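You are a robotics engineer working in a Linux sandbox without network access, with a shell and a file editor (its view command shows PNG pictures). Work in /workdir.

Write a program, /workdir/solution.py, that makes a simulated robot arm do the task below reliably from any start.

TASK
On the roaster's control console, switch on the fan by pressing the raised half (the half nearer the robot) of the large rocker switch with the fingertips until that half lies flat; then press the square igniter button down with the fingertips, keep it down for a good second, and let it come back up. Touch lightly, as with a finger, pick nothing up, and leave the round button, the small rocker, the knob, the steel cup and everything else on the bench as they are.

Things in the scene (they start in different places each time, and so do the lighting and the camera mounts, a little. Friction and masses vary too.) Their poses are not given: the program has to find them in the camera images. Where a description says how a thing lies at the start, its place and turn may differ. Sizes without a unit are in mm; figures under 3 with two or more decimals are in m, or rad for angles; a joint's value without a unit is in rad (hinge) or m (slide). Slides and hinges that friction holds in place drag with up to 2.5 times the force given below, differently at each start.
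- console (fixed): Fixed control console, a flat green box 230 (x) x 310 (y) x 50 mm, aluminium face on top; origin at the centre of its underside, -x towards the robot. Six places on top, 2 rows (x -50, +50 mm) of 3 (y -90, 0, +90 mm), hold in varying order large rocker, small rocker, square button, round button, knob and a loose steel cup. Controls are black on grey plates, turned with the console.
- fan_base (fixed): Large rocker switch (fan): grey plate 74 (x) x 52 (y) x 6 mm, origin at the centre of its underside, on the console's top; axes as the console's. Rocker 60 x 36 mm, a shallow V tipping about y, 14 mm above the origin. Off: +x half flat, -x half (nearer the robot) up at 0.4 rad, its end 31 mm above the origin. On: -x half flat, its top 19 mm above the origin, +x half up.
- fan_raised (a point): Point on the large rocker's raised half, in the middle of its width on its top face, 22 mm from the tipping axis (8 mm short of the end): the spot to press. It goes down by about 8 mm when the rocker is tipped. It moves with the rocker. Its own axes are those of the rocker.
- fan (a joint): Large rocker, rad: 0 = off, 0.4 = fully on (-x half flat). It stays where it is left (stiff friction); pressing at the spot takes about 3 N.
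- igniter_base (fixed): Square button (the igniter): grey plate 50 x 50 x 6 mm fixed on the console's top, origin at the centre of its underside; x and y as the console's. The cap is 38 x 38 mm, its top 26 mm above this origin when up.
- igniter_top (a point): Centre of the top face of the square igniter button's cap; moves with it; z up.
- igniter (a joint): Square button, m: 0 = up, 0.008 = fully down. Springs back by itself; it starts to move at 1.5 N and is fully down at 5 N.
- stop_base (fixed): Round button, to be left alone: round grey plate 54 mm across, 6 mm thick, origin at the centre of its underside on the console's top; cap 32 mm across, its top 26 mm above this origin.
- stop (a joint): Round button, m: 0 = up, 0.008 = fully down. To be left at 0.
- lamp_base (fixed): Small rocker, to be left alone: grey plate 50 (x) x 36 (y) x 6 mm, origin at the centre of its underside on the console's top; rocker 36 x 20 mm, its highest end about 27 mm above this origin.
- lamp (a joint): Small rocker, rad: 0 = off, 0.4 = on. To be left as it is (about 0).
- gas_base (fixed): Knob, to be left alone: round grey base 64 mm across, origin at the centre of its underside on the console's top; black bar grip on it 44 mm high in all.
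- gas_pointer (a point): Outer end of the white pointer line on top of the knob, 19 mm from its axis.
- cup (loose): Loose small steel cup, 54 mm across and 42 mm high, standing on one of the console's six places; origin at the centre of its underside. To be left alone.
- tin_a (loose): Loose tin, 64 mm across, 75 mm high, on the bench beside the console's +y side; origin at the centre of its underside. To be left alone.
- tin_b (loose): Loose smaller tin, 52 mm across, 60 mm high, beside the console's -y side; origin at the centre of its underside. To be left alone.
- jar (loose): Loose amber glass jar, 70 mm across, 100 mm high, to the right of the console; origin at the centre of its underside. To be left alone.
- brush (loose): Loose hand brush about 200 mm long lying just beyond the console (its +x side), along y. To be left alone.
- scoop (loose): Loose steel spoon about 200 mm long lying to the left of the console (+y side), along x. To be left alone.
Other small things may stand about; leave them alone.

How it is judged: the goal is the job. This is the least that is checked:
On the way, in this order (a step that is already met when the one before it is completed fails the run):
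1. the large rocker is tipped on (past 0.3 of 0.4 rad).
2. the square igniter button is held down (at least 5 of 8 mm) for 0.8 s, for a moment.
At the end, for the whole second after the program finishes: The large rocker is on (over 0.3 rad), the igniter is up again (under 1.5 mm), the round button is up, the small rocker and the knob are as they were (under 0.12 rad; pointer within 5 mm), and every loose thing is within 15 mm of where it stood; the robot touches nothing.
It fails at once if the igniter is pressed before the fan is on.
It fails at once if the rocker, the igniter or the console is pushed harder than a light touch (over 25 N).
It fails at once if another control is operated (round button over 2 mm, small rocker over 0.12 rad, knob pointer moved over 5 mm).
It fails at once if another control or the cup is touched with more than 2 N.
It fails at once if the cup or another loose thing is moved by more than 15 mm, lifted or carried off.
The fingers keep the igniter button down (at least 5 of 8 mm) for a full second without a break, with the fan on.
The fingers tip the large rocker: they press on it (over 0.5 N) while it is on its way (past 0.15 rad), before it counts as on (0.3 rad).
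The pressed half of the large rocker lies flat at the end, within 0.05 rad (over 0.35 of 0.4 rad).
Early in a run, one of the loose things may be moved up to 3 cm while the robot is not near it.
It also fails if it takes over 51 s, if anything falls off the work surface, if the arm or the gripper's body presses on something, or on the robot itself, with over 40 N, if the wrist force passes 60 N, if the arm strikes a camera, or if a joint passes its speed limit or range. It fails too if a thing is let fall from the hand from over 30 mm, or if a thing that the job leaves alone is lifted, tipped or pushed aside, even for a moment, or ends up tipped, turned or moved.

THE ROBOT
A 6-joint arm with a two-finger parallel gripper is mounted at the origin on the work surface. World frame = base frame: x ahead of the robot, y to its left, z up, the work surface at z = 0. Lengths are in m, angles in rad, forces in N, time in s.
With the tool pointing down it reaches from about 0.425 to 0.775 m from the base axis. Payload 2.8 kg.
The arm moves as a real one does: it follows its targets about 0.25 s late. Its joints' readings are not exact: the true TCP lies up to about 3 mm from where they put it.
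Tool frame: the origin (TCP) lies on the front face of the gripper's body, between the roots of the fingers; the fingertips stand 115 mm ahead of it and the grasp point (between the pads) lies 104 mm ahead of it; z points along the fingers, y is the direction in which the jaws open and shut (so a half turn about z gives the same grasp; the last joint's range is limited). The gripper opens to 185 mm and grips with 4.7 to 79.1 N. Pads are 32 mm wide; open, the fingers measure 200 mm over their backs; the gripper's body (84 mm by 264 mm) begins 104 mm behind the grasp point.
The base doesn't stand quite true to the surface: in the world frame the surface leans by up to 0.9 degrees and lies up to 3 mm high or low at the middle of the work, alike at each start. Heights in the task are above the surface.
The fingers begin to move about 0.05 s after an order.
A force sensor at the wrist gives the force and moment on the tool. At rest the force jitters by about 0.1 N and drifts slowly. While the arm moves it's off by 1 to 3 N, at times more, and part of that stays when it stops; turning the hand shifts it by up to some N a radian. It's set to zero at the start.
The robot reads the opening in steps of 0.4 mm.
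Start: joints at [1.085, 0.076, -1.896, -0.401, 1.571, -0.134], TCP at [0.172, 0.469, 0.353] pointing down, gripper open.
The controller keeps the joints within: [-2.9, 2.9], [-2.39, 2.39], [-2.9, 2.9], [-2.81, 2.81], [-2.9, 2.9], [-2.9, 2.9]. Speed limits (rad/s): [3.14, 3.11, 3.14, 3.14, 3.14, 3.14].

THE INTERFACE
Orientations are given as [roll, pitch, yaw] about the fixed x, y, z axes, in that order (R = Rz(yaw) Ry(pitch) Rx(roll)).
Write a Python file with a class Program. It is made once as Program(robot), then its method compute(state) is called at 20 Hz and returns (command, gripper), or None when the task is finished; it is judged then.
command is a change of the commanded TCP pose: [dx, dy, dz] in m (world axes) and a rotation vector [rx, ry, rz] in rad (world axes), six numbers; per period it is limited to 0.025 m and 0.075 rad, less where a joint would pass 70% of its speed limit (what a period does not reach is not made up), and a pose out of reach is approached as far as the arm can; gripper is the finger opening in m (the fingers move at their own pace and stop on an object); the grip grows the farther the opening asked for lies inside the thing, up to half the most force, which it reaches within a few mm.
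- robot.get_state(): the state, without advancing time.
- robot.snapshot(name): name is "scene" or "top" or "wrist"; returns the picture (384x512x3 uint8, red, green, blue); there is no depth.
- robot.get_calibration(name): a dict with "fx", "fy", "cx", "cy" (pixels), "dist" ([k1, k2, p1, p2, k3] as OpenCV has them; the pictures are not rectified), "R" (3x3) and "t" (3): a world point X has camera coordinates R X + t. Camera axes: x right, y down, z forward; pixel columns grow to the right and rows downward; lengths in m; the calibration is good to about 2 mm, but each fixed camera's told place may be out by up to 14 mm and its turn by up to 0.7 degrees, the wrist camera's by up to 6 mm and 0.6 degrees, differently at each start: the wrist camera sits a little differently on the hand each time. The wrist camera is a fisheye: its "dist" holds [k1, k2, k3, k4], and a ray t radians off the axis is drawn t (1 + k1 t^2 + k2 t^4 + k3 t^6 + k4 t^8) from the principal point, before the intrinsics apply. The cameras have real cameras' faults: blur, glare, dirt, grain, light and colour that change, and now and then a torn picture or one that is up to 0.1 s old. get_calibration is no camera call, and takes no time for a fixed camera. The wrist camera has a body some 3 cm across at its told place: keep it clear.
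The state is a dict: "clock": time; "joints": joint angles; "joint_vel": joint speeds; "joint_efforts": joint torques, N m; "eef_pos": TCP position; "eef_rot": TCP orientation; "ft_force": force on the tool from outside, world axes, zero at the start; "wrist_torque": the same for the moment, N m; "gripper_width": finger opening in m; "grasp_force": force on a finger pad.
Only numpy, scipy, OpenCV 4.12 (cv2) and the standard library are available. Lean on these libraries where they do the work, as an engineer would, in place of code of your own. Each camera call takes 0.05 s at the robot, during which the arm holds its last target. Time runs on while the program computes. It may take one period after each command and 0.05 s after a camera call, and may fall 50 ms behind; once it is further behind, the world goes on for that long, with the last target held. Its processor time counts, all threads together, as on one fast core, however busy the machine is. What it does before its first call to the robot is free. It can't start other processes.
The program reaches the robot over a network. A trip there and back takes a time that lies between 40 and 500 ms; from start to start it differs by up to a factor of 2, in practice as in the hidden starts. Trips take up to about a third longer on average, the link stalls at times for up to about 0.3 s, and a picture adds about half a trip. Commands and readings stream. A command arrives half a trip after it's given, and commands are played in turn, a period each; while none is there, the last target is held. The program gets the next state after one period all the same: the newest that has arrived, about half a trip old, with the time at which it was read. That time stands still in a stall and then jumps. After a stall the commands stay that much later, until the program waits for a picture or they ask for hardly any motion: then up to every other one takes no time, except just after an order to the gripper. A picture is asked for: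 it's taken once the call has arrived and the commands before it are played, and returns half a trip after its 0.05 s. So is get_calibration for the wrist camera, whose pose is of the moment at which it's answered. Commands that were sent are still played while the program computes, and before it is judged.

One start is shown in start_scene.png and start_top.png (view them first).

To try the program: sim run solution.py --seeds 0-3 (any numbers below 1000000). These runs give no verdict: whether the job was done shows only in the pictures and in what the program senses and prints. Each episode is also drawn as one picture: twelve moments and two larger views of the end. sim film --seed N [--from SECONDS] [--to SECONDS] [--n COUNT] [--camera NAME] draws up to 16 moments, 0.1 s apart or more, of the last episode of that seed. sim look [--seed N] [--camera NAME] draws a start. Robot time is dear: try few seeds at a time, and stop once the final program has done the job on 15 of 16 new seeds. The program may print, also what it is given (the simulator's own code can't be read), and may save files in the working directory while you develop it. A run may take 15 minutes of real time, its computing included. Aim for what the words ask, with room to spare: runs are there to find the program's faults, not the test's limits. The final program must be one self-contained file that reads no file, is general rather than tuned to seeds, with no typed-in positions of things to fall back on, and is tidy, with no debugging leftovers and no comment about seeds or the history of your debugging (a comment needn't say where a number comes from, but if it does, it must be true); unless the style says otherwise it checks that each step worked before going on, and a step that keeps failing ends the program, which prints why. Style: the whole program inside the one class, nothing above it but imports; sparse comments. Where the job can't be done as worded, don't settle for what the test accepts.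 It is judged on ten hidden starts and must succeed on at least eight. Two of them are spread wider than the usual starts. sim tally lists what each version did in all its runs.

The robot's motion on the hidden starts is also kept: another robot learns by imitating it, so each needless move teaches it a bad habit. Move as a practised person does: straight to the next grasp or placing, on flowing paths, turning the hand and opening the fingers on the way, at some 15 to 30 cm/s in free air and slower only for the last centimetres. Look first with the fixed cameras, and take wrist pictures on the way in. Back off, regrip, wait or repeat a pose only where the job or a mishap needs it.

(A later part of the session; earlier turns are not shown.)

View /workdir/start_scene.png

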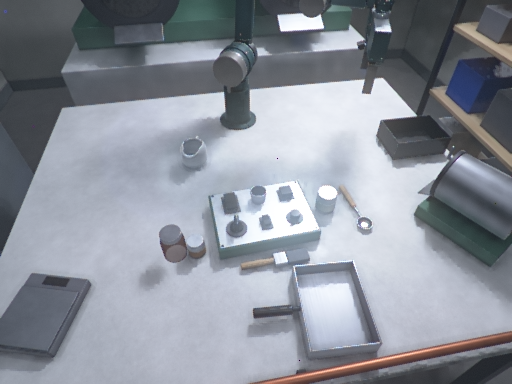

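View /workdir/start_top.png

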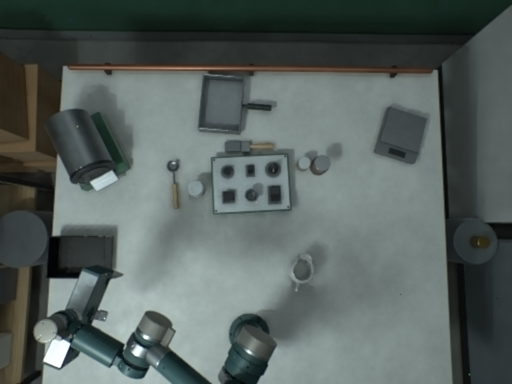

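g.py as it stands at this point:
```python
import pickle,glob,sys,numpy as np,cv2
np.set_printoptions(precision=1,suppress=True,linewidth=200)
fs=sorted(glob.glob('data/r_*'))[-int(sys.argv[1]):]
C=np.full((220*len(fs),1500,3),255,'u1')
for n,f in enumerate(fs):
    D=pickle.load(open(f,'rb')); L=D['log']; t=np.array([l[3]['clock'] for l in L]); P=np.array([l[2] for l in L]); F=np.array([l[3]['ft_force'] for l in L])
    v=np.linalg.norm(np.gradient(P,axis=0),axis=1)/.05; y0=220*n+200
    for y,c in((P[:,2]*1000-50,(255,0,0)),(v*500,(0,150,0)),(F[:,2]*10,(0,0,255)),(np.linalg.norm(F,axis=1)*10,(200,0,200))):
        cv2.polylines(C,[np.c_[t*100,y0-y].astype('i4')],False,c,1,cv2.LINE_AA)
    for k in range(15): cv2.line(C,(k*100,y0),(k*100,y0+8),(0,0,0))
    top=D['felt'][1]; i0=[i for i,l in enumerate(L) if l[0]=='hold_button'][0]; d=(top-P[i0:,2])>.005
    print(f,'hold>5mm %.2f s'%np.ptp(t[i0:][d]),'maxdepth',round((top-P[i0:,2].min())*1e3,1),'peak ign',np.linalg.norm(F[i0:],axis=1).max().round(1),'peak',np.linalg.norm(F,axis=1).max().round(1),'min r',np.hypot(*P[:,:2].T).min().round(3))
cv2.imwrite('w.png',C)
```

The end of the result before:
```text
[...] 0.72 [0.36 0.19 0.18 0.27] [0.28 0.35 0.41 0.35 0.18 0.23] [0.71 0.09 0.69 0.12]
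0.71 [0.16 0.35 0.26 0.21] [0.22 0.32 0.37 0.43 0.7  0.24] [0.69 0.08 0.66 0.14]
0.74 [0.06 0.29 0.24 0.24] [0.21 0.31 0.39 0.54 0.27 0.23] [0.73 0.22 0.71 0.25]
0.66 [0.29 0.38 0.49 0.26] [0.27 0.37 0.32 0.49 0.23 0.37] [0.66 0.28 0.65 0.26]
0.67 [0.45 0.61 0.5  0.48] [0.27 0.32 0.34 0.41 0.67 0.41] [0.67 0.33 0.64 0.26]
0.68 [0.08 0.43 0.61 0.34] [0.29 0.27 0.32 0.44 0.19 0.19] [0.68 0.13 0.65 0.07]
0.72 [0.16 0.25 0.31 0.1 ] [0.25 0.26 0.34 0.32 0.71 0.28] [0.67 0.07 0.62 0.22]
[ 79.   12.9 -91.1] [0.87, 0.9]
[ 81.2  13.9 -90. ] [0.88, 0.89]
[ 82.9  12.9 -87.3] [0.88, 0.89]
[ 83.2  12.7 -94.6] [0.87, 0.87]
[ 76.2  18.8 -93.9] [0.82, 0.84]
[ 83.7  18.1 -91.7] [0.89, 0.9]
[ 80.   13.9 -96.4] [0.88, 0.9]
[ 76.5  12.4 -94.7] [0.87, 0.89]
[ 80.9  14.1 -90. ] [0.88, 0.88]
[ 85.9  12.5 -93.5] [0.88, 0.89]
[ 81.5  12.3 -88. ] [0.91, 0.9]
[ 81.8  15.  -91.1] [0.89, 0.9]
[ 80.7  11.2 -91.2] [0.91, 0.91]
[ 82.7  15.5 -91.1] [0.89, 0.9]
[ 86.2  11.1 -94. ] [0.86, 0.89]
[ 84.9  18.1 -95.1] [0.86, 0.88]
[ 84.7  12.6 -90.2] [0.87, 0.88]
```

```bash
cd /workdir; cat solution.py; (cat solution.py wrap.txt; cat <<'E'
    n=0; m=0; k=0
    def fit_console(s,*a):
        s.n+=1; r=Base.fit_console(s,*a); return (0,)+r[1:] if s.n==1 else r
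    def overloaded(s,rest):
        if s.m==0 and s.felt[0]-s.tip()[2]>.005: s.m=1; return True
        if s.k==0 and 1 in s.felt and s.felt[1]-s.tip()[2]>.003: s.k=1; return True
        return Base.overloaded(s,rest)
E
) > dev.py; sim run dev.py --seeds 25-25; cat solution.py wrap.txt > dev.py;  sim run dev.py --seeds 30-33 | grep -v drawn; python3 g.py 5
```

View /workdir/w.png

```text
import cv2
import numpy as np
from scipy.optimize import linear_sum_assignment, minimize
from scipy.spatial.transform import Rotation


class Program:
    """Tips the fan rocker on, then holds the igniter down, with the shut fingertips."""

    class Failure(Exception):
        pass

    DT = 0.05
    UP = np.array([0.0, 0.0, 1.0])
    FINGER = 0.115
    FACE = 0.050
    PLACES = np.array([[x, y] for x in (-0.05, 0.05) for y in (-0.09, 0.0, 0.09)])
    FACE_CORNERS = np.array([[x, y] for x in (-0.111, 0.111) for y in (-0.151, 0.151)])
    FAN, IGNITER = 0, 1
    YAWS = np.radians(np.arange(-66, 67, 3))
    NAMES = ("large rocker", "square button")

    # Per control: fingertip aim in the console's axes, height of first touch above the face, force that tells of it.
    AIM = (np.array([-0.016, 0.0]), np.zeros(2))
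    TOUCH = (0.0295, 0.026)
    TOUCH_FORCE = (1.7, 1.0)
    ROCKER_TRAVEL = 0.0103
    BUTTON_DEPTH = 0.0074
    SLANT = 0.7
    HOLD = 1.1

    HOVER = 0.055
    MARGIN = 0.005
    CRUISE, FEEL, CREEP = 0.28, 0.014, 0.0018
    ACCEL = 0.6
    LEAD = 0.0055
    FORCE_LIMIT = 16.0

    def __init__(self, robot):
        cv2.setNumThreads(1)
        self.robot = robot
        self.models = self.control_models()
        self.console_templates = [self.console_template(yaw) for yaw in self.YAWS]
        self.pose = self.layout = None
        self.evidence = np.zeros((6, 6))
        self.confirmed = set()
        self.felt = {}
        self.steps = self.run()

    def compute(self, state):
        self.state = state
        command = next(self.steps, None)
        return None if command is None else (command, 0.0)

    # ---- the job

    def run(self):
        self.target = self.tip()
        self.turn = Rotation.from_euler("xyz", self.state["eef_rot"])
        try:
            self.survey()
            self.calibrate_wrist()
            yield from self.swing(self.spot(self.FAN) + self.HOVER * self.UP)
            self.inspect()
            yield from self.operate(self.FAN, self.tip_rocker)
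            yield from self.operate(self.IGNITER, self.hold_button)
        except self.Failure as why:
            print("stopped:", why)
        if self.target[2] < self.FACE + 0.06:
            yield from self.hop(np.r_[self.target[:2], self.FACE + 0.075])
            yield from self.settle(0.02)

    def operate(self, kind, press):
        for _ in range(4):
            if kind not in self.confirmed:
                yield from self.hop(self.spot(kind) + self.HOVER * self.UP)
                yield from self.settle(0.01)
                self.inspect()
            trouble = (yield from press()) if kind in self.confirmed else "not made out in the wrist picture"
            if not trouble:
                return
            print(f"{self.NAMES[kind]}: {trouble}")
            self.confirmed.discard(kind)
        raise self.Failure(f"the {self.NAMES[kind]} kept failing ({trouble})")

    def tip_rocker(self):
        """Presses until the rocker's stop is felt; returns what went wrong, if anything."""
        # The raised end swings towards the robot as it sinks; pressing that way spares the drag and softens the stop.
        away = 2 * self.planar(self.pose[2])[:, 0] + self.target[:2] / np.linalg.norm(self.target[:2])
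        down = np.r_[-self.SLANT * away / np.linalg.norm(away), -1.0]
        top, rest = yield from self.feel(self.FAN, down)
        if top is None:
            return "nothing felt at its height"
        flat, drag = top - self.ROCKER_TRAVEL, [2.5]
        while self.target[2] > flat - 0.007:
            load, depth = self.load(rest), top - self.tip()[2]
            if depth < self.ROCKER_TRAVEL - 0.002:
                drag.append(max(load, 2.5))
            elif load > 1.3 * np.median(drag[-5:]) + 2.0:
                print(f"rocker flat after {depth * 1e3:.1f} mm")
                return None
            if self.overloaded(rest):
                return f"blocked after {depth * 1e3:.1f} mm"
            yield self.push(down, self.target[2] - flat, self.tip()[2])
        return "no stop felt"

    def hold_button(self):
        """Holds the button just short of its stop; returns what went wrong, if anything."""
        top, rest = yield from self.feel(self.IGNITER, -self.UP)
        if top is None:
            return "nothing felt at its height"
        bottom, since = top - self.BUTTON_DEPTH, None
        deadline = self.state["clock"] + 8.0
        while self.target[2] > bottom - 0.007 and self.state["clock"] < deadline:
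            load, depth = self.load(rest), top - self.tip()[2]
            if self.overloaded(rest):
                return f"blocked after {depth * 1e3:.1f} mm"
            since = (since or self.state["clock"]) if depth > 0.0055 and load > (3.4 if since else 3.9) else None
            if since and self.state["clock"] - since > self.HOLD:
                print(f"button held {depth * 1e3:.1f} mm down with {load:.1f} N")
                return None
            if load > 6.5:
                yield self.command(self.target + self.CREEP * self.DT * self.UP)
            elif since and load > 4.1:
                yield np.zeros(6)
            else:
                yield self.push(-self.UP, self.target[2] - bottom, self.tip()[2])
        return "it did not stay down"

    # ---- touch

    def feel(self, kind, down):
        """Comes down on a control until the force steps up; returns that height (or None) and the force before it."""
        spot = self.spot(kind)
        if kind in self.felt:
            # It may be pressed in already, so the height felt before stands.
            yield from self.hop(np.r_[spot[:2], self.felt[kind]] - 0.002 * down)
            yield from self.settle(0.002)
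            return self.felt[kind], np.array(self.state["ft_force"])
        if self.FAN in self.felt:
            spot[2] += self.felt[self.FAN] - self.spot(self.FAN)[2]
        start = spot - self.MARGIN * down
        yield from self.hop(start, end=self.FEEL)
        heights, forces = [], []
        while self.target[2] > spot[2] - 0.011 - self.LEAD:
            heights.append(self.tip()[2])
            forces.append(np.array(self.state["ft_force"]))
            if len(forces) > 4 and heights[-2] < start[2] + 0.003:
                rest = np.median(forces[-14:-2], axis=0)
                touching = np.array(forces)[:, 2] - rest[2] > self.TOUCH_FORCE[kind]
                if touching[-2:].all() or self.load(rest) > 3.0:
                    free = np.flatnonzero(~touching)[-1]
                    self.felt[kind] = heights[free] - min((heights[free] - heights[free + 1]) / 2, 0.0004)
                    return self.felt[kind], rest
            yield self.push(down, np.inf, min(heights[-1], start[2]))
        return None, None

    def push(self, down, left, reached):
        """One period of pressing: slows to a creep as `left` runs out, and never runs far below `reached`."""
        step = np.clip(left * 0.5, self.CREEP * self.DT, self.FEEL * self.DT)
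        room = (self.LEAD if left > 0 else self.LEAD / 2) - (reached - self.target[2])
        return self.command(self.target + down * np.clip(room, 0.0, step))

    def load(self, rest):
        return self.state["ft_force"][2] - rest[2]

    def overloaded(self, rest):
        return np.linalg.norm(self.state["ft_force"] - rest) > self.FORCE_LIMIT

    # ---- motion of the fingertips

    def tip(self):
        return self.state["eef_pos"] + Rotation.from_euler("xyz", self.state["eef_rot"]).apply(self.FINGER * self.UP)

    def command(self, target, turn=None):
        turn = self.turn if turn is None else turn
        reach = self.FINGER * self.UP
        shift = target - turn.apply(reach) - self.target + self.turn.apply(reach)
        spin = (turn * self.turn.inv()).as_rotvec()
        self.target, self.turn = target, turn
        return np.r_[shift, spin]

    def follow(self, path, start=0.0, end=0.0):
        """Runs along a path, easing off in its bends and turning the hand square to the console on the way."""
        legs = np.diff(path, axis=0)
        lengths = np.linalg.norm(legs, axis=1)
        along = np.r_[0.0, np.cumsum(lengths)]
        bend = np.linalg.norm(np.diff(legs / lengths[:, None], axis=0), axis=1) / lengths[1:]
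        squared = np.r_[start ** 2, np.minimum(self.CRUISE ** 2, 1.5 * self.ACCEL / (bend + 1e-6)), end ** 2]
        gain = 2 * self.ACCEL * along
        squared = gain + np.minimum.accumulate(squared - gain)
        squared = np.minimum.accumulate((squared + gain)[::-1])[::-1] - gain
        speed = np.sqrt(np.maximum(squared, 1e-8))
        times = np.r_[0.0, np.cumsum(2 * lengths / (speed[1:] + speed[:-1]))]
        first = self.turn
        spin = (Rotation.from_euler("xyz", [np.pi, 0.0, self.pose[2]]) * first.inv()).as_rotvec()
        for t in np.linspace(0, times[-1], max(round(times[-1] / self.DT), 1) + 1)[1:]:
            share = min(t / times[-1] / 0.85, 1.0)
            point = np.array([np.interp(t, times, axis) for axis in path.T])
            yield self.command(point, Rotation.from_rotvec(spin * share ** 2 * (3 - 2 * share)) * first)

    @staticmethod
    def bezier(a, b, c, d):
        u = np.linspace(0, 1, 120)[:, None]
        return (1 - u) ** 3 * a + 3 * u * (1 - u) ** 2 * b + 3 * u ** 2 * (1 - u) * c + u ** 3 * d

    def swing(self, goal):
        """Sweeps round the base and arrives straight from above."""
        over = goal + 0.03 * self.UP
        a, d = (np.array([np.hypot(p[0], p[1]), np.arctan2(p[1], p[0]), p[2]]) for p in (self.target, over))
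        radius, bearing, z = self.bezier(a, (a + d) / 2 + 0.04 * self.UP, d + 0.07 * self.UP, d).T
        sweep = np.c_[radius * np.cos(bearing), radius * np.sin(bearing), z]
        yield from self.follow(np.vstack([sweep, np.linspace(over, goal, 30)[1:]]))

    def hop(self, goal, end=0.0):
        """Leaves and arrives vertically, arching over the controls when the way is long."""
        a = self.target
        if np.linalg.norm(goal - a) < 0.001:
            return
        height = (a[2] + goal[2]) / 2
        if np.linalg.norm((goal - a)[:2]) > 0.05:
            height = max(height, self.FACE + 0.095)
        yield from self.follow(self.bezier(a, np.r_[a[:2], height], np.r_[goal[:2], height], goal), 0.03, end)

    def settle(self, within):
        for _ in range(30):
            if np.linalg.norm(self.tip() - self.target) < within:
                return
            yield np.zeros(6)

    # ---- finding things

    def spot(self, kind):
        place = self.PLACES[self.layout[kind]] + self.AIM[kind]
        return np.r_[self.pose[:2] + self.planar(self.pose[2]) @ place, self.FACE + self.TOUCH[kind]]

    def survey(self):
        """Finds the console, and which control is where, with the fixed cameras."""
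        best = 0.35
        for name in ("top", "top", "scene", "top", "scene"):
            camera = self.robot.get_calibration(name)
            picture = self.log_grey(self.robot.snapshot(name))
            score, pose = self.find_console(picture, camera)
            if score > best:
                best, self.pose = score, pose
            if self.pose is not None:
                self.evidence += self.match_controls(picture, camera, 0.012 if best == score else 0.03)
                if min(self.assign()) > 0.15 and best > 0.55:
                    return
        if self.pose is None:
            raise self.Failure("could not find the console")

    def assign(self):
        """Sets the likeliest layout; returns by how much the rocker's and the button's places beat any other."""
        def solve(table):
            kinds, places = linear_sum_assignment(table.T, maximize=True)
            return places, table[places, kinds].sum()

        self.layout, total = solve(self.evidence)
        margins = []
        for kind in (self.FAN, self.IGNITER):
            table = self.evidence.copy()
            table[self.layout[kind], kind] = -1e3
            margins.append(total - solve(table)[1])
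        return margins

    def calibrate_wrist(self):
        """Places the wrist camera on the hand from where it sees the open fingertips."""
        told = self.robot.get_calibration("wrist")
        hand = Rotation.from_euler("xyz", self.state["eef_rot"]).as_matrix()
        self.mount = dict(told, R=told["R"] @ hand, t=told["R"] @ self.state["eef_pos"] + told["t"])
        for _ in range(2):
            field = self.slopes(self.log_grey(self.robot.snapshot("wrist")))
            rows, sums, scores = [], [], []
            for side in (-1, 1):
                inner = side * self.state["gripper_width"] / 2
                corner = np.array([0.0, inner, self.FINGER])
                pixel = self.project(self.mount, corner)[::-1]
                points, normals = self.outline(self.project(self.mount, self.finger(inner, side))[:, ::-1], 1.0)
                end = np.linalg.norm(points - pixel, axis=1) < 25
                score, offset = self.search(field, points[end], normals[end], 14)
                seen = (pixel + offset)[None, None, ::-1]
                ray = cv2.fisheye.undistortPoints(seen.copy(), self.intrinsics(told), np.array(told["dist"]))[0, 0]
                across = np.c_[np.eye(2), -ray]
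                rows.append(across)
                sums.append(-across @ (self.mount["R"] @ corner + self.mount["t"]))
                scores.append(score)
            shift = np.linalg.lstsq(np.vstack(rows), np.concatenate(sums), rcond=None)[0]
            if min(scores) > 0.5 and np.linalg.norm(shift) < 0.013:
                self.mount["t"] = self.mount["t"] + shift
                return
        print("fingertips not made out; using the wrist camera's told place")

    def inspect(self):
        """Corrects the console's pose and layout with a wrist picture."""
        picture = self.log_grey(self.robot.snapshot("wrist"))
        state = self.robot.get_state()
        R = self.mount["R"] @ Rotation.from_euler("xyz", state["eef_rot"]).as_matrix().T
        camera = dict(self.mount, R=R, t=self.mount["t"] - R @ state["eef_pos"])
        clear = self.clear_view(picture.shape)
        quality, pose, rise = self.fit_console(picture, camera, clear)
        if quality < 0.4:
            return
        self.pose = pose
        camera["t"] = camera["t"] - rise * R[:, 2]
        self.evidence += self.match_controls(picture, camera, 0.002, clear)
        self.confirmed = {kind for kind, margin in enumerate(self.assign()) if margin > 0.25}

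    def find_console(self, picture, camera):
        """Score and rough x, y and yaw of the console anywhere on the bench."""
        res, centre = 0.004, np.array([0.58, 0.0, 0.0])
        view = self.band(self.rectify(picture, camera, centre, (0.42, 0.55), res), 0.8, 5)
        match = np.dstack([cv2.matchTemplate(view, t, cv2.TM_CCOEFF_NORMED) for t in self.console_templates])
        return match.max(), centre + self.peak(match) * [res, res, self.YAWS[1] - self.YAWS[0]]

    def fit_console(self, picture, camera, clear):
        """Fits the edges of the face and controls; returns the quality, the pose and the camera's extra height."""
        res, reach = 0.0015, 32
        half = np.array([0.145, 0.185]) + reach * res
        visible = self.rectify(clear, camera, self.pose, half, res).clip(0, 1)
        field = self.slopes(self.rectify(picture, camera, self.pose, half, res)) * visible[..., None]
        eye = self.eye(camera)
        rim, outward = self.outline(self.FACE_CORNERS, 2 * res)
        edges = [(rim, -outward)] + [self.outline(self.flatten(part, self.PLACES[place], eye), 2 * res)
                                     for model, place in zip(self.models[:-1], self.layout) for part in model]
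        points, normals = (np.vstack(column) for column in zip(*edges))

        def placed(fit):
            # A fit is a shift in cells, a turn in 0.01 rad and a scaling in percent.
            turn = self.planar(fit[2] / 100)
            return points @ turn.T * (1 + fit[3] / 100) / res + fit[:2] + np.array(visible.shape) // 2, normals @ turn.T

        tries = []
        for turn in (-2.5, 0, 2.5):
            for scale in range(-14, 0, 3):
                score, offset = self.search(field, *placed(np.array([0, 0, turn, scale])), reach)
                tries.append((score, np.r_[offset, turn, scale]))
        fit = max(tries, key=lambda t: t[0])[1]
        best = minimize(lambda f: -self.support(field, *placed(f)), fit, method="Nelder-Mead",
                        options=dict(initial_simplex=np.vstack([fit, fit + np.eye(4)]), xatol=0.1, maxfev=120))
        quality = -best.fun / max(self.sample(visible, placed(best.x)[0]).mean(), 0.3)

        # A wrong height shows as a scaling about the point below the camera.
        scale = 1 + best.x[3] / 100
        centre = eye[:2] + (best.x[:2] * res - eye[:2]) / scale
        return quality, self.pose + np.r_[self.planar(self.pose[2]) @ centre, best.x[2] / 100], eye[2] * (1 / scale - 1)

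    def match_controls(self, picture, camera, slack, clear=None):
        """How well each control's picture correlates with each place: [place, control]."""
        res = 0.002
        half, reach = round(0.044 / res), round((0.044 + slack) / res)
        size = self.PLACES[-1] + (reach + 1) * res
        view = self.rectify(picture, camera, self.pose, size, res)
        visible = np.ones_like(view) if clear is None else self.rectify(clear, camera, self.pose, size, res).clip(0, 1)
        mean = cv2.GaussianBlur(view * visible, (0, 0), 3) / (cv2.GaussianBlur(visible, (0, 0), 3) + 1e-4)
        view = cv2.GaussianBlur((view - mean) * visible, (0, 0), 0.5)
        eye, scores = self.eye(camera), np.zeros((6, 6))
        for p, place in enumerate(self.PLACES):
            i, j = np.round(place / res).astype(int) + np.array(view.shape) // 2
            patch = view[i - reach:i + reach + 1, j - reach:j + reach + 1]
            seen = visible[i - half:i + half + 1, j - half:j + half + 1]
            if seen.mean() < 0.3:
                continue
            for k, model in enumerate(self.models):
                canvas = np.full((4 * (2 * half + 1),) * 2, 255, np.uint8)
                for part, shade in zip(model, (80, 0)):
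                    corners = ((self.flatten(part, place, eye) - place) / res + half) * 4 + 1.5
                    cv2.fillConvexPoly(canvas, cv2.convexHull(np.round(corners[:, ::-1]).astype(np.int32)), shade)
                template = cv2.resize(canvas, seen.shape, interpolation=cv2.INTER_AREA).astype(np.float32)
                template = self.band(template, 1, 3) * seen
                scores[p, k] = cv2.matchTemplate(patch, template, cv2.TM_CCOEFF_NORMED).max()
        return scores

    def eye(self, camera):
        """The camera's place in the console's axes, from the middle of its face."""
        eye = -camera["R"].T @ camera["t"]
        return np.r_[(eye[:2] - self.pose[:2]) @ self.planar(self.pose[2]), eye[2] - self.FACE]

    def clear_view(self, shape):
        """1 where the wrist camera sees past the hand."""
        fingers = self.project(self.mount, np.vstack([self.finger(0.0, side) for side in (-1, 1)]))
        hidden = cv2.fillConvexPoly(np.zeros(shape, np.float32), cv2.convexHull(fingers.astype(np.int32)), 1)
        hidden[int(self.project(self.mount, np.array([0.016, 0.0, 0.012]))[1]):] = 1
        return 1 - cv2.dilate(hidden, np.ones((7, 7)))

    # ---- shapes

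    def finger(self, inner, side):
        sections = ((self.FINGER, 0.0075), (0.0, 0.013))
        return np.array([[x, inner + side * y, z] for x in (-0.016, 0.016) for z, back in sections for y in (0, back)])

    @staticmethod
    def control_models():
        """Plate and top part of the large rocker, square button, round button, small rocker and knob; the cup."""
        def prism(width, *section):
            return np.array([[x, y, z] for y in (-width / 2, width / 2) for x, z in section]) / 1e3

        def block(length, width, low, high):
            return prism(width, *((x, z) for x in (-length / 2, length / 2) for z in (low, high)))

        def drum(across, low, high):
            turn = np.linspace(0, 2 * np.pi, 24, endpoint=False)
            return np.array([[across / 2 * np.cos(a), across / 2 * np.sin(a), z] for a in turn for z in (low, high)]) / 1e3

        return [
            [block(74, 52, 0, 6), prism(36, (-26, 30), (-29, 21), (0, 9), (30, 9), (30, 19))],
            [block(50, 50, 0, 6), block(38, 38, 6, 26)],
            [drum(54, 0, 6), drum(32, 6, 26)],
            [block(50, 36, 0, 6), prism(20, (-15, 26), (-18, 18), (0, 9), (18, 9), (18, 19))],
            [drum(64, 0, 6)],
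            [drum(54, 0, 42)],
        ]

    @staticmethod
    def flatten(part, place, eye):
        """Where a part's corners fall on the console's face, seen from `eye`."""
        return eye[:2] + (part[:, :2] + place - eye[:2]) * eye[2] / (eye[2] - part[:, 2:])

    def console_template(self, yaw):
        """The dark rim and six dark blobs, as seen from above."""
        points = self.grid((0.2, 0.2), 0.004) @ self.planar(yaw)
        dark = np.exp(-(np.max(np.abs(points) - [0.112, 0.152], axis=-1) / 0.004) ** 2)
        for place in self.PLACES:
            dark += np.clip((0.031 - np.linalg.norm(points - place, axis=-1)) / 0.008, 0, 1)
        return self.band(-dark.astype(np.float32), 0.8, 5)

    # ---- picture tools

    @staticmethod
    def planar(angle):
        return np.array([[np.cos(angle), -np.sin(angle)], [np.sin(angle), np.cos(angle)]])

    @staticmethod
    def grid(half, res):
        axes = [np.arange(-round(h / res), round(h / res) + 1) * res for h in half]
        return np.stack(np.meshgrid(*axes, indexing="ij"), axis=-1)

    @staticmethod
    def intrinsics(camera):
        return np.array([[camera["fx"], 0, camera["cx"]], [0, camera["fy"], camera["cy"]], [0, 0, 1]])

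    def project(self, camera, points):
        local = points.reshape(-1, 3) @ camera["R"].T + camera["t"]
        K, dist = self.intrinsics(camera), np.array(camera["dist"], float)
        if len(dist) == 4:
            pixels = cv2.fisheye.distortPoints((local[:, :2] / local[:, 2:])[None], K, dist)
        else:
            pixels = cv2.projectPoints(local, np.zeros(3), np.zeros(3), K, dist)[0]
        return pixels.reshape(points.shape[:-1] + (2,))

    def rectify(self, picture, camera, pose, half, res):
        """The plane of the console's face around `pose`; rows count along its x, columns along its y."""
        flat = self.grid(half, res) @ self.planar(pose[2]).T + pose[:2]
        pixels = self.project(camera, np.dstack([flat, np.full(flat.shape[:2], self.FACE)]))
        return cv2.remap(picture, pixels.astype(np.float32), None, cv2.INTER_CUBIC, borderMode=cv2.BORDER_REPLICATE)

    @staticmethod
    def log_grey(picture):
        return np.log(cv2.cvtColor(picture, cv2.COLOR_RGB2GRAY).astype(np.float32) + 8)

    @staticmethod
    def band(picture, fine, coarse):
        return cv2.GaussianBlur(picture, (0, 0), fine) - cv2.GaussianBlur(picture, (0, 0), coarse)

    @staticmethod
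    def slopes(picture):
        """The direction in which the picture brightens, near unit length on edges that stand out locally."""
        slope = np.dstack(np.gradient(cv2.GaussianBlur(picture, (0, 0), 0.7)))
        power = (slope ** 2).sum(axis=2)
        size = np.sqrt(power + 0.5 * cv2.blur(power, (31, 31)) + 0.003 ** 2)
        return cv2.GaussianBlur(slope / size[..., None], (0, 0), 0.7)

    @staticmethod
    def outline(corners, spacing):
        """Evenly spaced points round the convex hull, and their outward normals."""
        hull = corners[cv2.convexHull(corners.astype(np.float32), returnPoints=False).ravel()]
        sides = np.roll(hull, -1, axis=0) - hull
        lengths = np.linalg.norm(sides, axis=1) + 1e-12
        ends = np.cumsum(lengths)
        along = np.arange(spacing / 2, ends[-1], spacing)
        i = np.searchsorted(ends, along)
        heading = sides[i] / lengths[i, None]
        return hull[i] + heading * (along - ends[i] + lengths[i])[:, None], heading[:, ::-1] * [1, -1]

    @staticmethod
    def sample(field, points):
        return cv2.remap(field, points[None, :, ::-1].astype(np.float32), None, cv2.INTER_LINEAR)[0]

    def support(self, field, points, normals):
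        return (self.sample(field, points) * normals).sum(axis=1).mean()

    def search(self, field, points, normals, reach):
        """The best support within `reach` cells, and the shift that gives it."""
        cells = np.round(points).astype(int)
        low, high = cells.min(axis=0), cells.max(axis=0) + 1
        template = np.zeros((*(high - low), 2), np.float32)
        np.add.at(template, tuple((cells - low).T), normals / len(normals))
        region = field[low[0] - reach:high[0] + reach, low[1] - reach:high[1] + reach]
        match = cv2.matchTemplate(region, template, cv2.TM_CCORR)
        return match.max(), self.peak(match)

    @staticmethod
    def peak(match):
        """Offset of the best match from the map's middle, to a fraction of a cell."""
        cells = np.argwhere(match > match.max() - 0.1)
        cells = cells[np.abs(cells - np.unravel_index(match.argmax(), match.shape)).max(axis=1) <= 2]
        weights = match[tuple(cells.T)] - match.max() + 0.1
        return np.average(cells, axis=0, weights=weights) - (np.array(match.shape) - 1) / 2
seed 25: ran (21.2 s, 0.41 s of it while the program computed)
  peaks (forces smoothed over 0.04 s; joint_speed as a share of its limit): {'wrist_N': 9.83, 'joint_speed': 0.17}
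  printed:
    inspect [ 0.5142 -0.1968  0.1668] [ 0.5142 -0.1968  0.1668] [0 4 1 3 5 2] set() [0.45 0.34]
    inspect [ 0.5142 -0.1968  0.1668] [ 0.5269 -0.1923  0.1679] [0 4 1 3 5 2] {0, 1} [0.9  0.83]
    large rocker: blocked after 5.5 mm
    inspect [ 0.5269 -0.1923  0.1679] [ 0.5276 -0.1925  0.1726] [0 4 1 3 5 2] {0, 1} [1.14 1.24]
    rocker flat after 10.5 mm
    square button: blocked after 3.3 mm
    inspect [ 0.5276 -0.1925  0.1726] [ 0.5253 -0.1966  0.1784] [0 4 1 3 5 2] {0, 1} [1.35 1.72]
    button held 7.1 mm down with 4.3 N
    {0: (array([ 0.476, -0.297]), np.float64(1.9)), 1: (array([ 0.574, -0.188]), np.float64(0.9))}
    data/r_1799214560524.pkl
seed 25 drawn, picture: /workdir/pics/film_38_25.png
1 run
seed 30: ran (13.28 s, 0.2 s of it while the program computed)
  peaks (forces smoothed over 0.04 s; joint_speed as a share of its limit): {'wrist_N': 8.31, 'joint_speed': 0.17}
  printed:
    quality 0.67 rise 23.1
    inspect [ 0.4692 -0.0354  0.0875] [ 0.4782 -0.0302  0.1006] [3 4 5 2 1 0] {0, 1} [0.85 0.77]
    rocker flat after 10.7 mm
    button held 6.8 mm down with 4.5 N
    {0: (array([ 0.521, -0.116]), np.float64(0.1)), 1: (array([ 0.528, -0.025]), np.float64(-1.3))}
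    data/r_1799214573491.pkl
seed 31: ran (14.21 s, 0.17 s of it while the program computed)
  peaks (forces smoothed over 0.04 s; joint_speed as a share of its limit): {'wrist_N': 9.18, 'joint_speed': 0.17}
  printed:
    quality 0.67 rise 17.1
    inspect [ 0.6269 -0.0446  0.2589] [ 0.6049 -0.0529  0.2674] [5 3 0 4 2 1] {0, 1} [0.76 0.87]
    rocker flat after 10.4 mm
    button held 8.8 mm down with 4.6 N
    {0: (array([0.614, 0.043]), np.float64(-1.5)), 1: (array([ 0.677, -0.127]), np.float64(2.8))}
    data/r_1799214575017.pkl
seed 32: ran (12.32 s, 0.18 s of it while the program computed)
  peaks (forces smoothed over 0.04 s; joint_speed as a share of its limit): {'wrist_N': 7.75, 'joint_speed': 0.2}
  printed:
    quality 0.80 rise 20.0
    inspect [ 0.484   0.1196 -0.1313] [ 0.4835  0.0982 -0.1285] [3 1 4 2 0 5] {0, 1} [1.26 0.9 ]
    rocker flat after 9.8 mm
    button held 6.8 mm down with 4.4 N
    {0: (array([0.506, 0.005]), np.float64(-2.4)), 1: (array([0.434, 0.105]), np.float64(-3.1))}
    data/r_1799214573939.pkl
seed 33: ran (12.52 s, 0.2 s of it while the program computed)
  peaks (forces smoothed over 0.04 s; joint_speed as a share of its limit): {'wrist_N': 10.7, 'joint_speed': 0.19}
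  printed:
    quality 0.73 rise 23.6
    inspect [0.544  0.0999 0.1617] [0.5444 0.0973 0.1707] [2 1 0 3 4 5] {0, 1} [1.22 1.09]
    rocker flat after 10.2 mm
    button held 7.1 mm down with 4.4 N
    {0: (array([0.464, 0.175]), np.float64(-4.2)), 1: (array([0.495, 0.089]), np.float64(-2.5))}
    data/r_1799214573712.pkl
4 run
data/r_1799214560524.pkl hold>5mm 4.73 s maxdepth 7.1 peak ign 6.5 peak 10.2 min r 0.5
data/r_1799214573491.pkl hold>5mm 1.60 s maxdepth 6.8 peak ign 6.2 peak 8.4 min r 0.5
data/r_1799214573712.pkl hold>5mm 1.64 s maxdepth 7.1 peak ign 5.9 peak 10.6 min r 0.479
data/r_1799214573939.pkl hold>5mm 1.60 s maxdepth 6.8 peak ign 6.1 peak 7.8 min r 0.442
data/r_1799214575017.pkl hold>5mm 2.55 s maxdepth 9.2 peak ign 6.9 peak 9.3 min r 0.5
```

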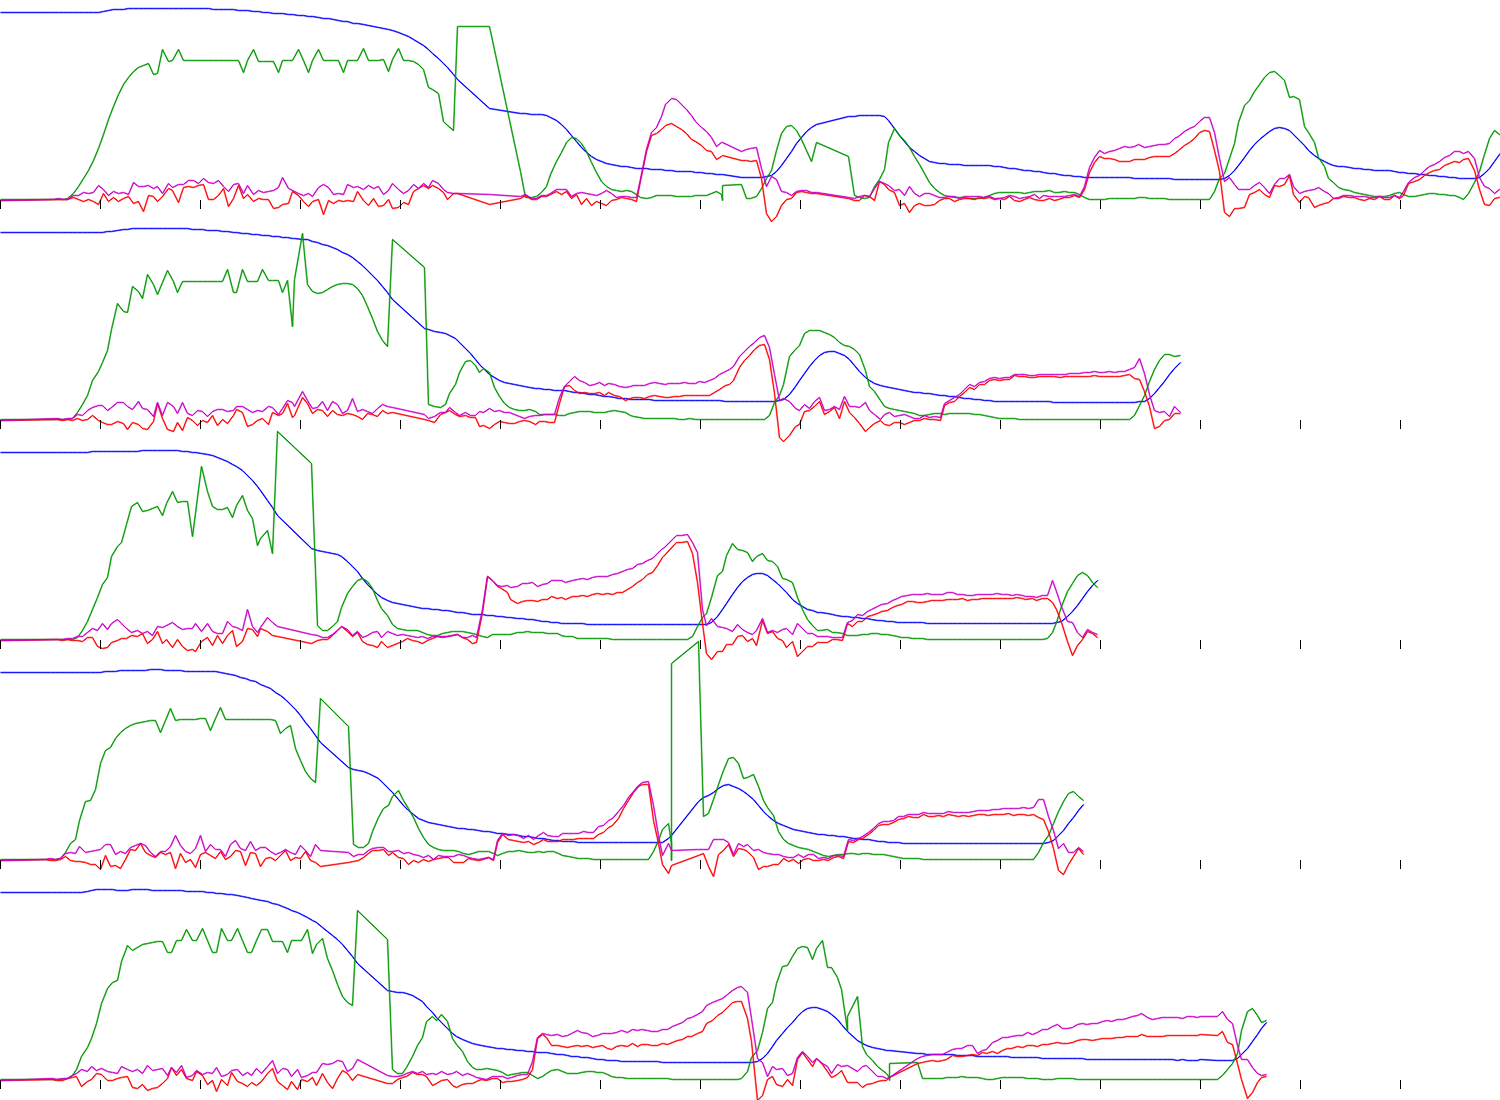

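```bash
cd /workdir; cat > h.py <<'E'
import pickle,glob,numpy as np
from solution import Program
from scipy.spatial.transform import Rotation
np.set_printoptions(precision=2,suppress=True,linewidth=220)
for f in sorted(glob.glob('data/r_*.pkl')):
    D=pickle.load(open(f,'rb')); L=D['log']; tags=[l[0] for l in L]; P=np.array([l[2] for l in L]); F=np.array([l[3]['ft_force'] for l in L]); out=[]
    starts=[i for i in range(1,len(L)) if tags[i]=='feel' and tags[i-1]!='feel']
    for k,a in enumerate(starts[:2]):
        b=a
        while tags[b]=='feel': b+=1
        z0=L[a-1][1][2]; noise=[min(F[i-1:i+1,2]-np.median(F[max(a,i-13):i-1,2])) for i in range(a+4,b-1) if P[i-1,2]<z0+.003]
        out+=[max(noise or [9]),(F[b:b+8,2]-np.median(F[b-13:b-1,2])).min(),(z0-D['felt'][k])*1e3]
    p=Program(None); p.mount=D['mount']; p.pose=D['pose']; p.layout=D['layout']; im,st=D['end']; s0=p.spot(1)
    Rm = p.mount["R"] @ Rotation.from_euler("xyz", st["eef_rot"]).as_matrix().T
    cam = dict(p.mount, R=Rm, t=p.mount["t"] - Rm @ st["eef_pos"]); q,p.pose,_=p.fit_console(p.log_grey(im),cam,p.clear_view(im.shape[:2]))
    Q=(P[:,:2]-p.pose[:2])@p.planar(p.pose[2]); cl=9
    for pl in p.layout[2:]:
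        d=np.linalg.norm(np.maximum(np.abs(Q-p.PLACES[pl])-[.016,.008],0),axis=1)-.03
        cl=min(cl,np.hypot(np.maximum(d,0),np.maximum(P[:,2]-(D['felt'][1]+.018),0)).min())
    print(np.array(out),'ign err',(p.spot(1)-s0)[:2]*1e3,'clear %.0f'%(cl*1e3))
E
python3 h.py
```

```text
[0.61 1.96 8.93 0.54 1.89 1.19] ign err [-2.2   2.18] clear 31
[0.46 1.91 5.24 0.49 2.22 2.5 ] ign err [0.5 2.7] clear 25
[0.48 3.52 6.57 0.4  1.35 3.22] ign err [-0.75 -0.98] clear 33
[0.62 3.26 6.56 0.22 1.61 3.09] ign err [4.19 2.7 ] clear 47
[0.33 3.74 3.55 0.33 1.83 3.96] ign err [2.31 2.94] clear 49
[0.21 5.97 2.57 0.45 1.88 4.28] ign err [-0.03 -4.05] clear 26
[0.28 4.9  3.13 0.49 1.69 5.98] ign err [ 0.85 -0.16] clear 27
[0.21 2.83 4.95 0.37 1.91 6.31] ign err [ 2.28 -1.75] clear 23
[0.47 3.45 9.21 0.35 1.62 3.25] ign err [0.44 3.33] clear 49
[0.22 1.54 7.36 0.3  1.7  5.72] ign err [ 2.32 -0.04] clear 20
[0.45 3.31 6.54 0.5  1.83 0.63] ign err [-1.55  4.84] clear 13
```

```bash
cd /workdir; python3 - <<'E'
s=open('solution.py').read()
def rep(a,b):
    global s
    assert s.count(a)==1,a
    s=s.replace(a,b)
rep("axes, height of first touch above the face, force that tells of it.","axes, and height of first touch above the face.")
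rep("    TOUCH_FORCE = (1.7, 1.0)\n","")
rep("    FORCE_LIMIT = 16.0\n","    TOUCH_FORCE, FORCE_LIMIT = 1.0, 16.0\n    PATIENCE = 160\n")
rep("self.TOUCH_FORCE[kind]","self.TOUCH_FORCE")
rep("MARGIN = 0.005","MARGIN = 0.006")
rep("self.FACE + 0.095","self.FACE + 0.105")
rep('''        while self.target[2] > flat - 0.007:
''','''        for _ in self.down_to(flat - 0.007):
''')
rep('''        deadline = self.state["clock"] + 8.0
        while self.target[2] > bottom - 0.007 and self.state["clock"] < deadline:
''','''        for _ in self.down_to(bottom - 0.007):
''')
rep('''        while self.target[2] > spot[2] - 0.011 - self.LEAD:
''','''        for _ in self.down_to(spot[2] - 0.011 - self.LEAD):
''')
rep("    PATIENCE = 160\n","    PATIENCE = 8.0\n")
rep('''    def push(self''','''    def down_to(self, floor):
        """Counts periods until the target reaches `floor` or patience runs out."""
        deadline = self.state["clock"] + self.PATIENCE
        while self.target[2] > floor and self.state["clock"] < deadline:
            yield

    def push(self''')
rep('''            since = (since or self.state["clock"]) if depth > 0.0055 and load > (3.4 if since else 3.9) else None
''','''            # The spring's force tells the depth too, even if the first touch was misjudged.
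            is_down = depth > 0.0055 and load > (3.4 if since else 3.9)
            since = (since or self.state["clock"]) if is_down else None
''')
open('solution.py','w').write(s)
E
sim run solution.py --seeds 100-107
```

```text
seed 100: ran (13.6 s, 0.15 s of it while the program computed)
  peaks (forces smoothed over 0.04 s; joint_speed as a share of its limit): {'wrist_N': 9.96, 'joint_speed': 0.22}
  printed:
    rocker flat after 10.9 mm
    button held 7.2 mm down with 4.6 N
seed 101: ran (12.35 s, 0.14 s of it while the program computed)
  peaks (forces smoothed over 0.04 s; joint_speed as a share of its limit): {'wrist_N': 9.83, 'joint_speed': 0.26}
  printed:
    rocker flat after 9.8 mm
    button held 7.2 mm down with 4.7 N
seed 102: ran (12.11 s, 0.14 s of it while the program computed)
  peaks (forces smoothed over 0.04 s; joint_speed as a share of its limit): {'wrist_N': 7.92, 'joint_speed': 0.25}
  printed:
    rocker flat after 10.7 mm
    button held 6.7 mm down with 4.4 N
seed 103: ran (13.32 s, 0.14 s of it while the program computed)
  peaks (forces smoothed over 0.04 s; joint_speed as a share of its limit): {'wrist_N': 10.76, 'joint_speed': 0.18}
  printed:
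    rocker flat after 10.1 mm
    button held 6.9 mm down with 4.4 N
seed 104: ran (12.31 s, 0.09 s of it while the program computed)
  peaks (forces smoothed over 0.04 s; joint_speed as a share of its limit): {'wrist_N': 9.7, 'joint_speed': 0.21}
  printed:
    rocker flat after 9.9 mm
    button held 7.0 mm down with 4.5 N
seed 105: ran (12.87 s, 0.14 s of it while the program computed)
  peaks (forces smoothed over 0.04 s; joint_speed as a share of its limit): {'wrist_N': 10.53, 'joint_speed': 0.26}
  printed:
    rocker flat after 10.1 mm
    button held 7.0 mm down with 4.5 N
seed 106: ran (12.53 s, 0.14 s of it while the program computed)
  peaks (forces smoothed over 0.04 s; joint_speed as a share of its limit): {'wrist_N': 8.52, 'joint_speed': 0.24}
  printed:
    rocker flat after 10.4 mm
    button held 6.8 mm down with 4.6 N
seed 107: ran (13.59 s, 0.13 s of it while the program computed)
  peaks (forces smoothed over 0.04 s; joint_speed as a share of its limit): {'wrist_N': 9.14, 'joint_speed': 0.17}
  printed:
    rocker flat after 10.8 mm
    button held 7.0 mm down with 4.6 N
seed 100 drawn, picture: /workdir/pics/film_50_100.png
seed 101 drawn, picture: /workdir/pics/film_50_101.png
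seed 102 drawn, picture: /workdir/pics/film_50_102.png
seed 103 drawn, picture: /workdir/pics/film_50_103.png
seed 104 drawn, picture: /workdir/pics/film_50_104.png
seed 105 drawn, picture: /workdir/pics/film_50_105.png
seed 106 drawn, picture: /workdir/pics/film_50_106.png
seed 107 drawn, picture: /workdir/pics/film_50_107.png
8 run
```

```bash
cd /workdir; sim run solution.py --seeds 108-115 | grep -v drawn; python3 - <<'E'
import cv2,glob,numpy as np
L=[]
for s in range(100,116):
    im=cv2.imread(sorted(glob.glob(f'/workdir/pics/film_*_{s}.png'))[-1]); c=im[675+150:675+300,190:430]
    c=cv2.resize(c,None,fx=1.65,fy=1.65,interpolation=cv2.INTER_CUBIC); cv2.putText(c,str(s),(4,16),0,.55,(0,255,255),2); L.append(c)
cv2.imwrite('/workdir/w.png',np.vstack([np.hstack(L[i:i+4]) for i in range(0,16,4)]))
E
sim tally
```

View /workdir/w.png

View /workdir/pics/film_50_103.png

```text
seed 108: ran (13.33 s, 0.14 s of it while the program computed)
  peaks (forces smoothed over 0.04 s; joint_speed as a share of its limit): {'wrist_N': 9.53, 'joint_speed': 0.17}
  printed:
    rocker flat after 10.5 mm
    button held 7.6 mm down with 4.5 N
seed 109: ran (12.83 s, 0.15 s of it while the program computed)
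  peaks (forces smoothed over 0.04 s; joint_speed as a share of its limit): {'wrist_N': 8.85, 'joint_speed': 0.19}
  printed:
    rocker flat after 10.3 mm
    button held 7.0 mm down with 4.7 N
seed 110: ran (11.74 s, 0.07 s of it while the program computed)
  peaks (forces smoothed over 0.04 s; joint_speed as a share of its limit): {'wrist_N': 7.76, 'joint_speed': 0.19}
  printed:
    rocker flat after 9.8 mm
    button held 7.2 mm down with 4.6 N
seed 111: ran (14.03 s, 0.12 s of it while the program computed)
  peaks (forces smoothed over 0.04 s; joint_speed as a share of its limit): {'wrist_N': 8.23, 'joint_speed': 0.26}
  printed:
    rocker flat after 10.7 mm
    button held 7.1 mm down with 4.6 N
seed 112: ran (12.14 s, 0.13 s of it while the program computed)
  peaks (forces smoothed over 0.04 s; joint_speed as a share of its limit): {'wrist_N': 7.51, 'joint_speed': 0.31}
  printed:
    rocker flat after 10.5 mm
    button held 7.3 mm down with 4.4 N
seed 113: ran (13.12 s, 0.17 s of it while the program computed)
  peaks (forces smoothed over 0.04 s; joint_speed as a share of its limit): {'wrist_N': 9.03, 'joint_speed': 0.27}
  printed:
    rocker flat after 10.0 mm
    button held 7.3 mm down with 4.5 N
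seed 114: ran (14.14 s, 0.15 s of it while the program computed)
  peaks (forces smoothed over 0.04 s; joint_speed as a share of its limit): {'wrist_N': 7.94, 'joint_speed': 0.16}
  printed:
    rocker flat after 10.9 mm
    button held 7.4 mm down with 4.5 N
seed 115: ran (12.87 s, 0.14 s of it while the program computed)
  peaks (forces smoothed over 0.04 s; joint_speed as a share of its limit): {'wrist_N': 8.17, 'joint_speed': 0.16}
  printed:
    rocker flat after 10.0 mm
    button held 7.3 mm down with 4.4 N
8 run
version 1, probe.py: 1 runs, on seeds 0; peak wrist force 0 N, highest fall 0 mm, largest shift of a thing to be left alone 0 mm
version 2, probe.py: 15 runs, on seeds 1-15; peak wrist force 0 N, highest fall 0 mm, largest shift of a thing to be left alone 0 mm
version 3, explore.py: 1 runs, on seeds 12; peak wrist force 29 N, highest fall 0 mm, largest shift of a thing to be left alone 0 mm
version 4, dev.py: 2 runs, on seeds 0-1; peak wrist force 9 N, highest fall 0 mm, largest shift of a thing to be left alone 0 mm
version 5, dev.py: 10 runs, on seeds 2-11; peak wrist force 2 N, highest fall 0 mm, largest shift of a thing to be left alone 0 mm
version 6, dev.py: 1 runs, on seeds 0; peak wrist force 9 N, highest fall 0 mm, largest shift of a thing to be left alone 0 mm
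version 7, dev.py: 6 runs, on seeds 20-25; peak wrist force 14 N, highest fall 0 mm, largest shift of a thing to be left alone 0 mm
version 8, reach.py: 1 runs, on seeds 5; peak wrist force 1 N, highest fall 0 mm, largest shift of a thing to be left alone 0 mm
version 9, dev.py: 1 runs, on seeds 25; peak wrist force 10 N, highest fall 0 mm, largest shift of a thing to be left alone 0 mm
version 10, dev.py: 4 runs, on seeds 30-33; peak wrist force 11 N, highest fall 0 mm, largest shift of a thing to be left alone 0 mm
version 11, solution.py as it stands: 16 runs, on seeds 100-115; peak wrist force 11 N, highest fall 0 mm, largest shift of a thing to be left alone 0 mm
```

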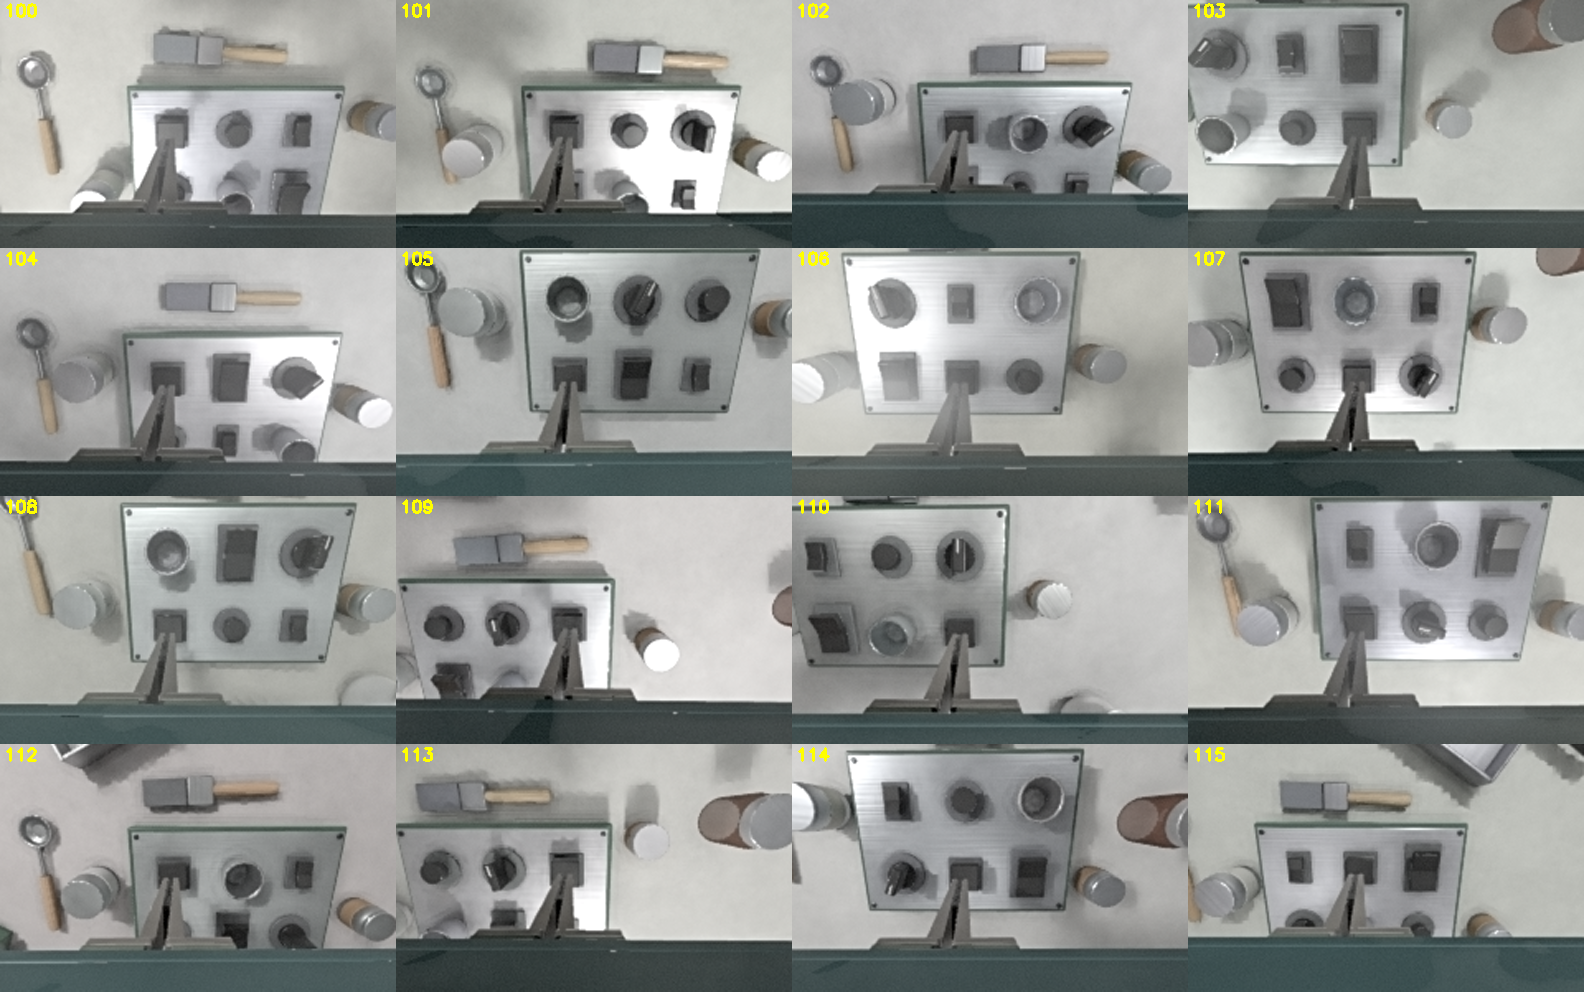

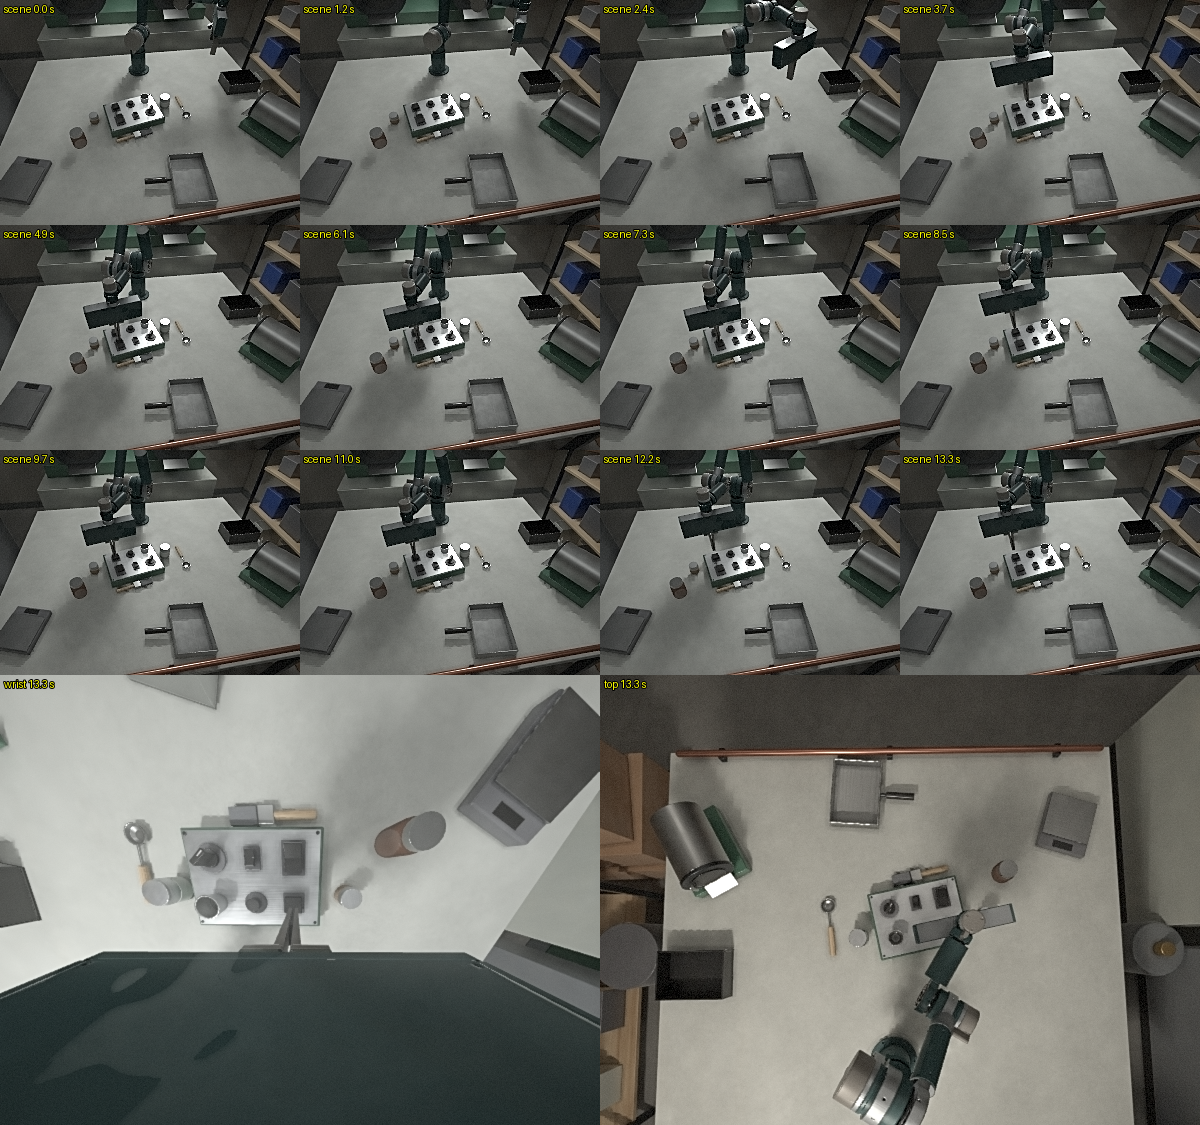

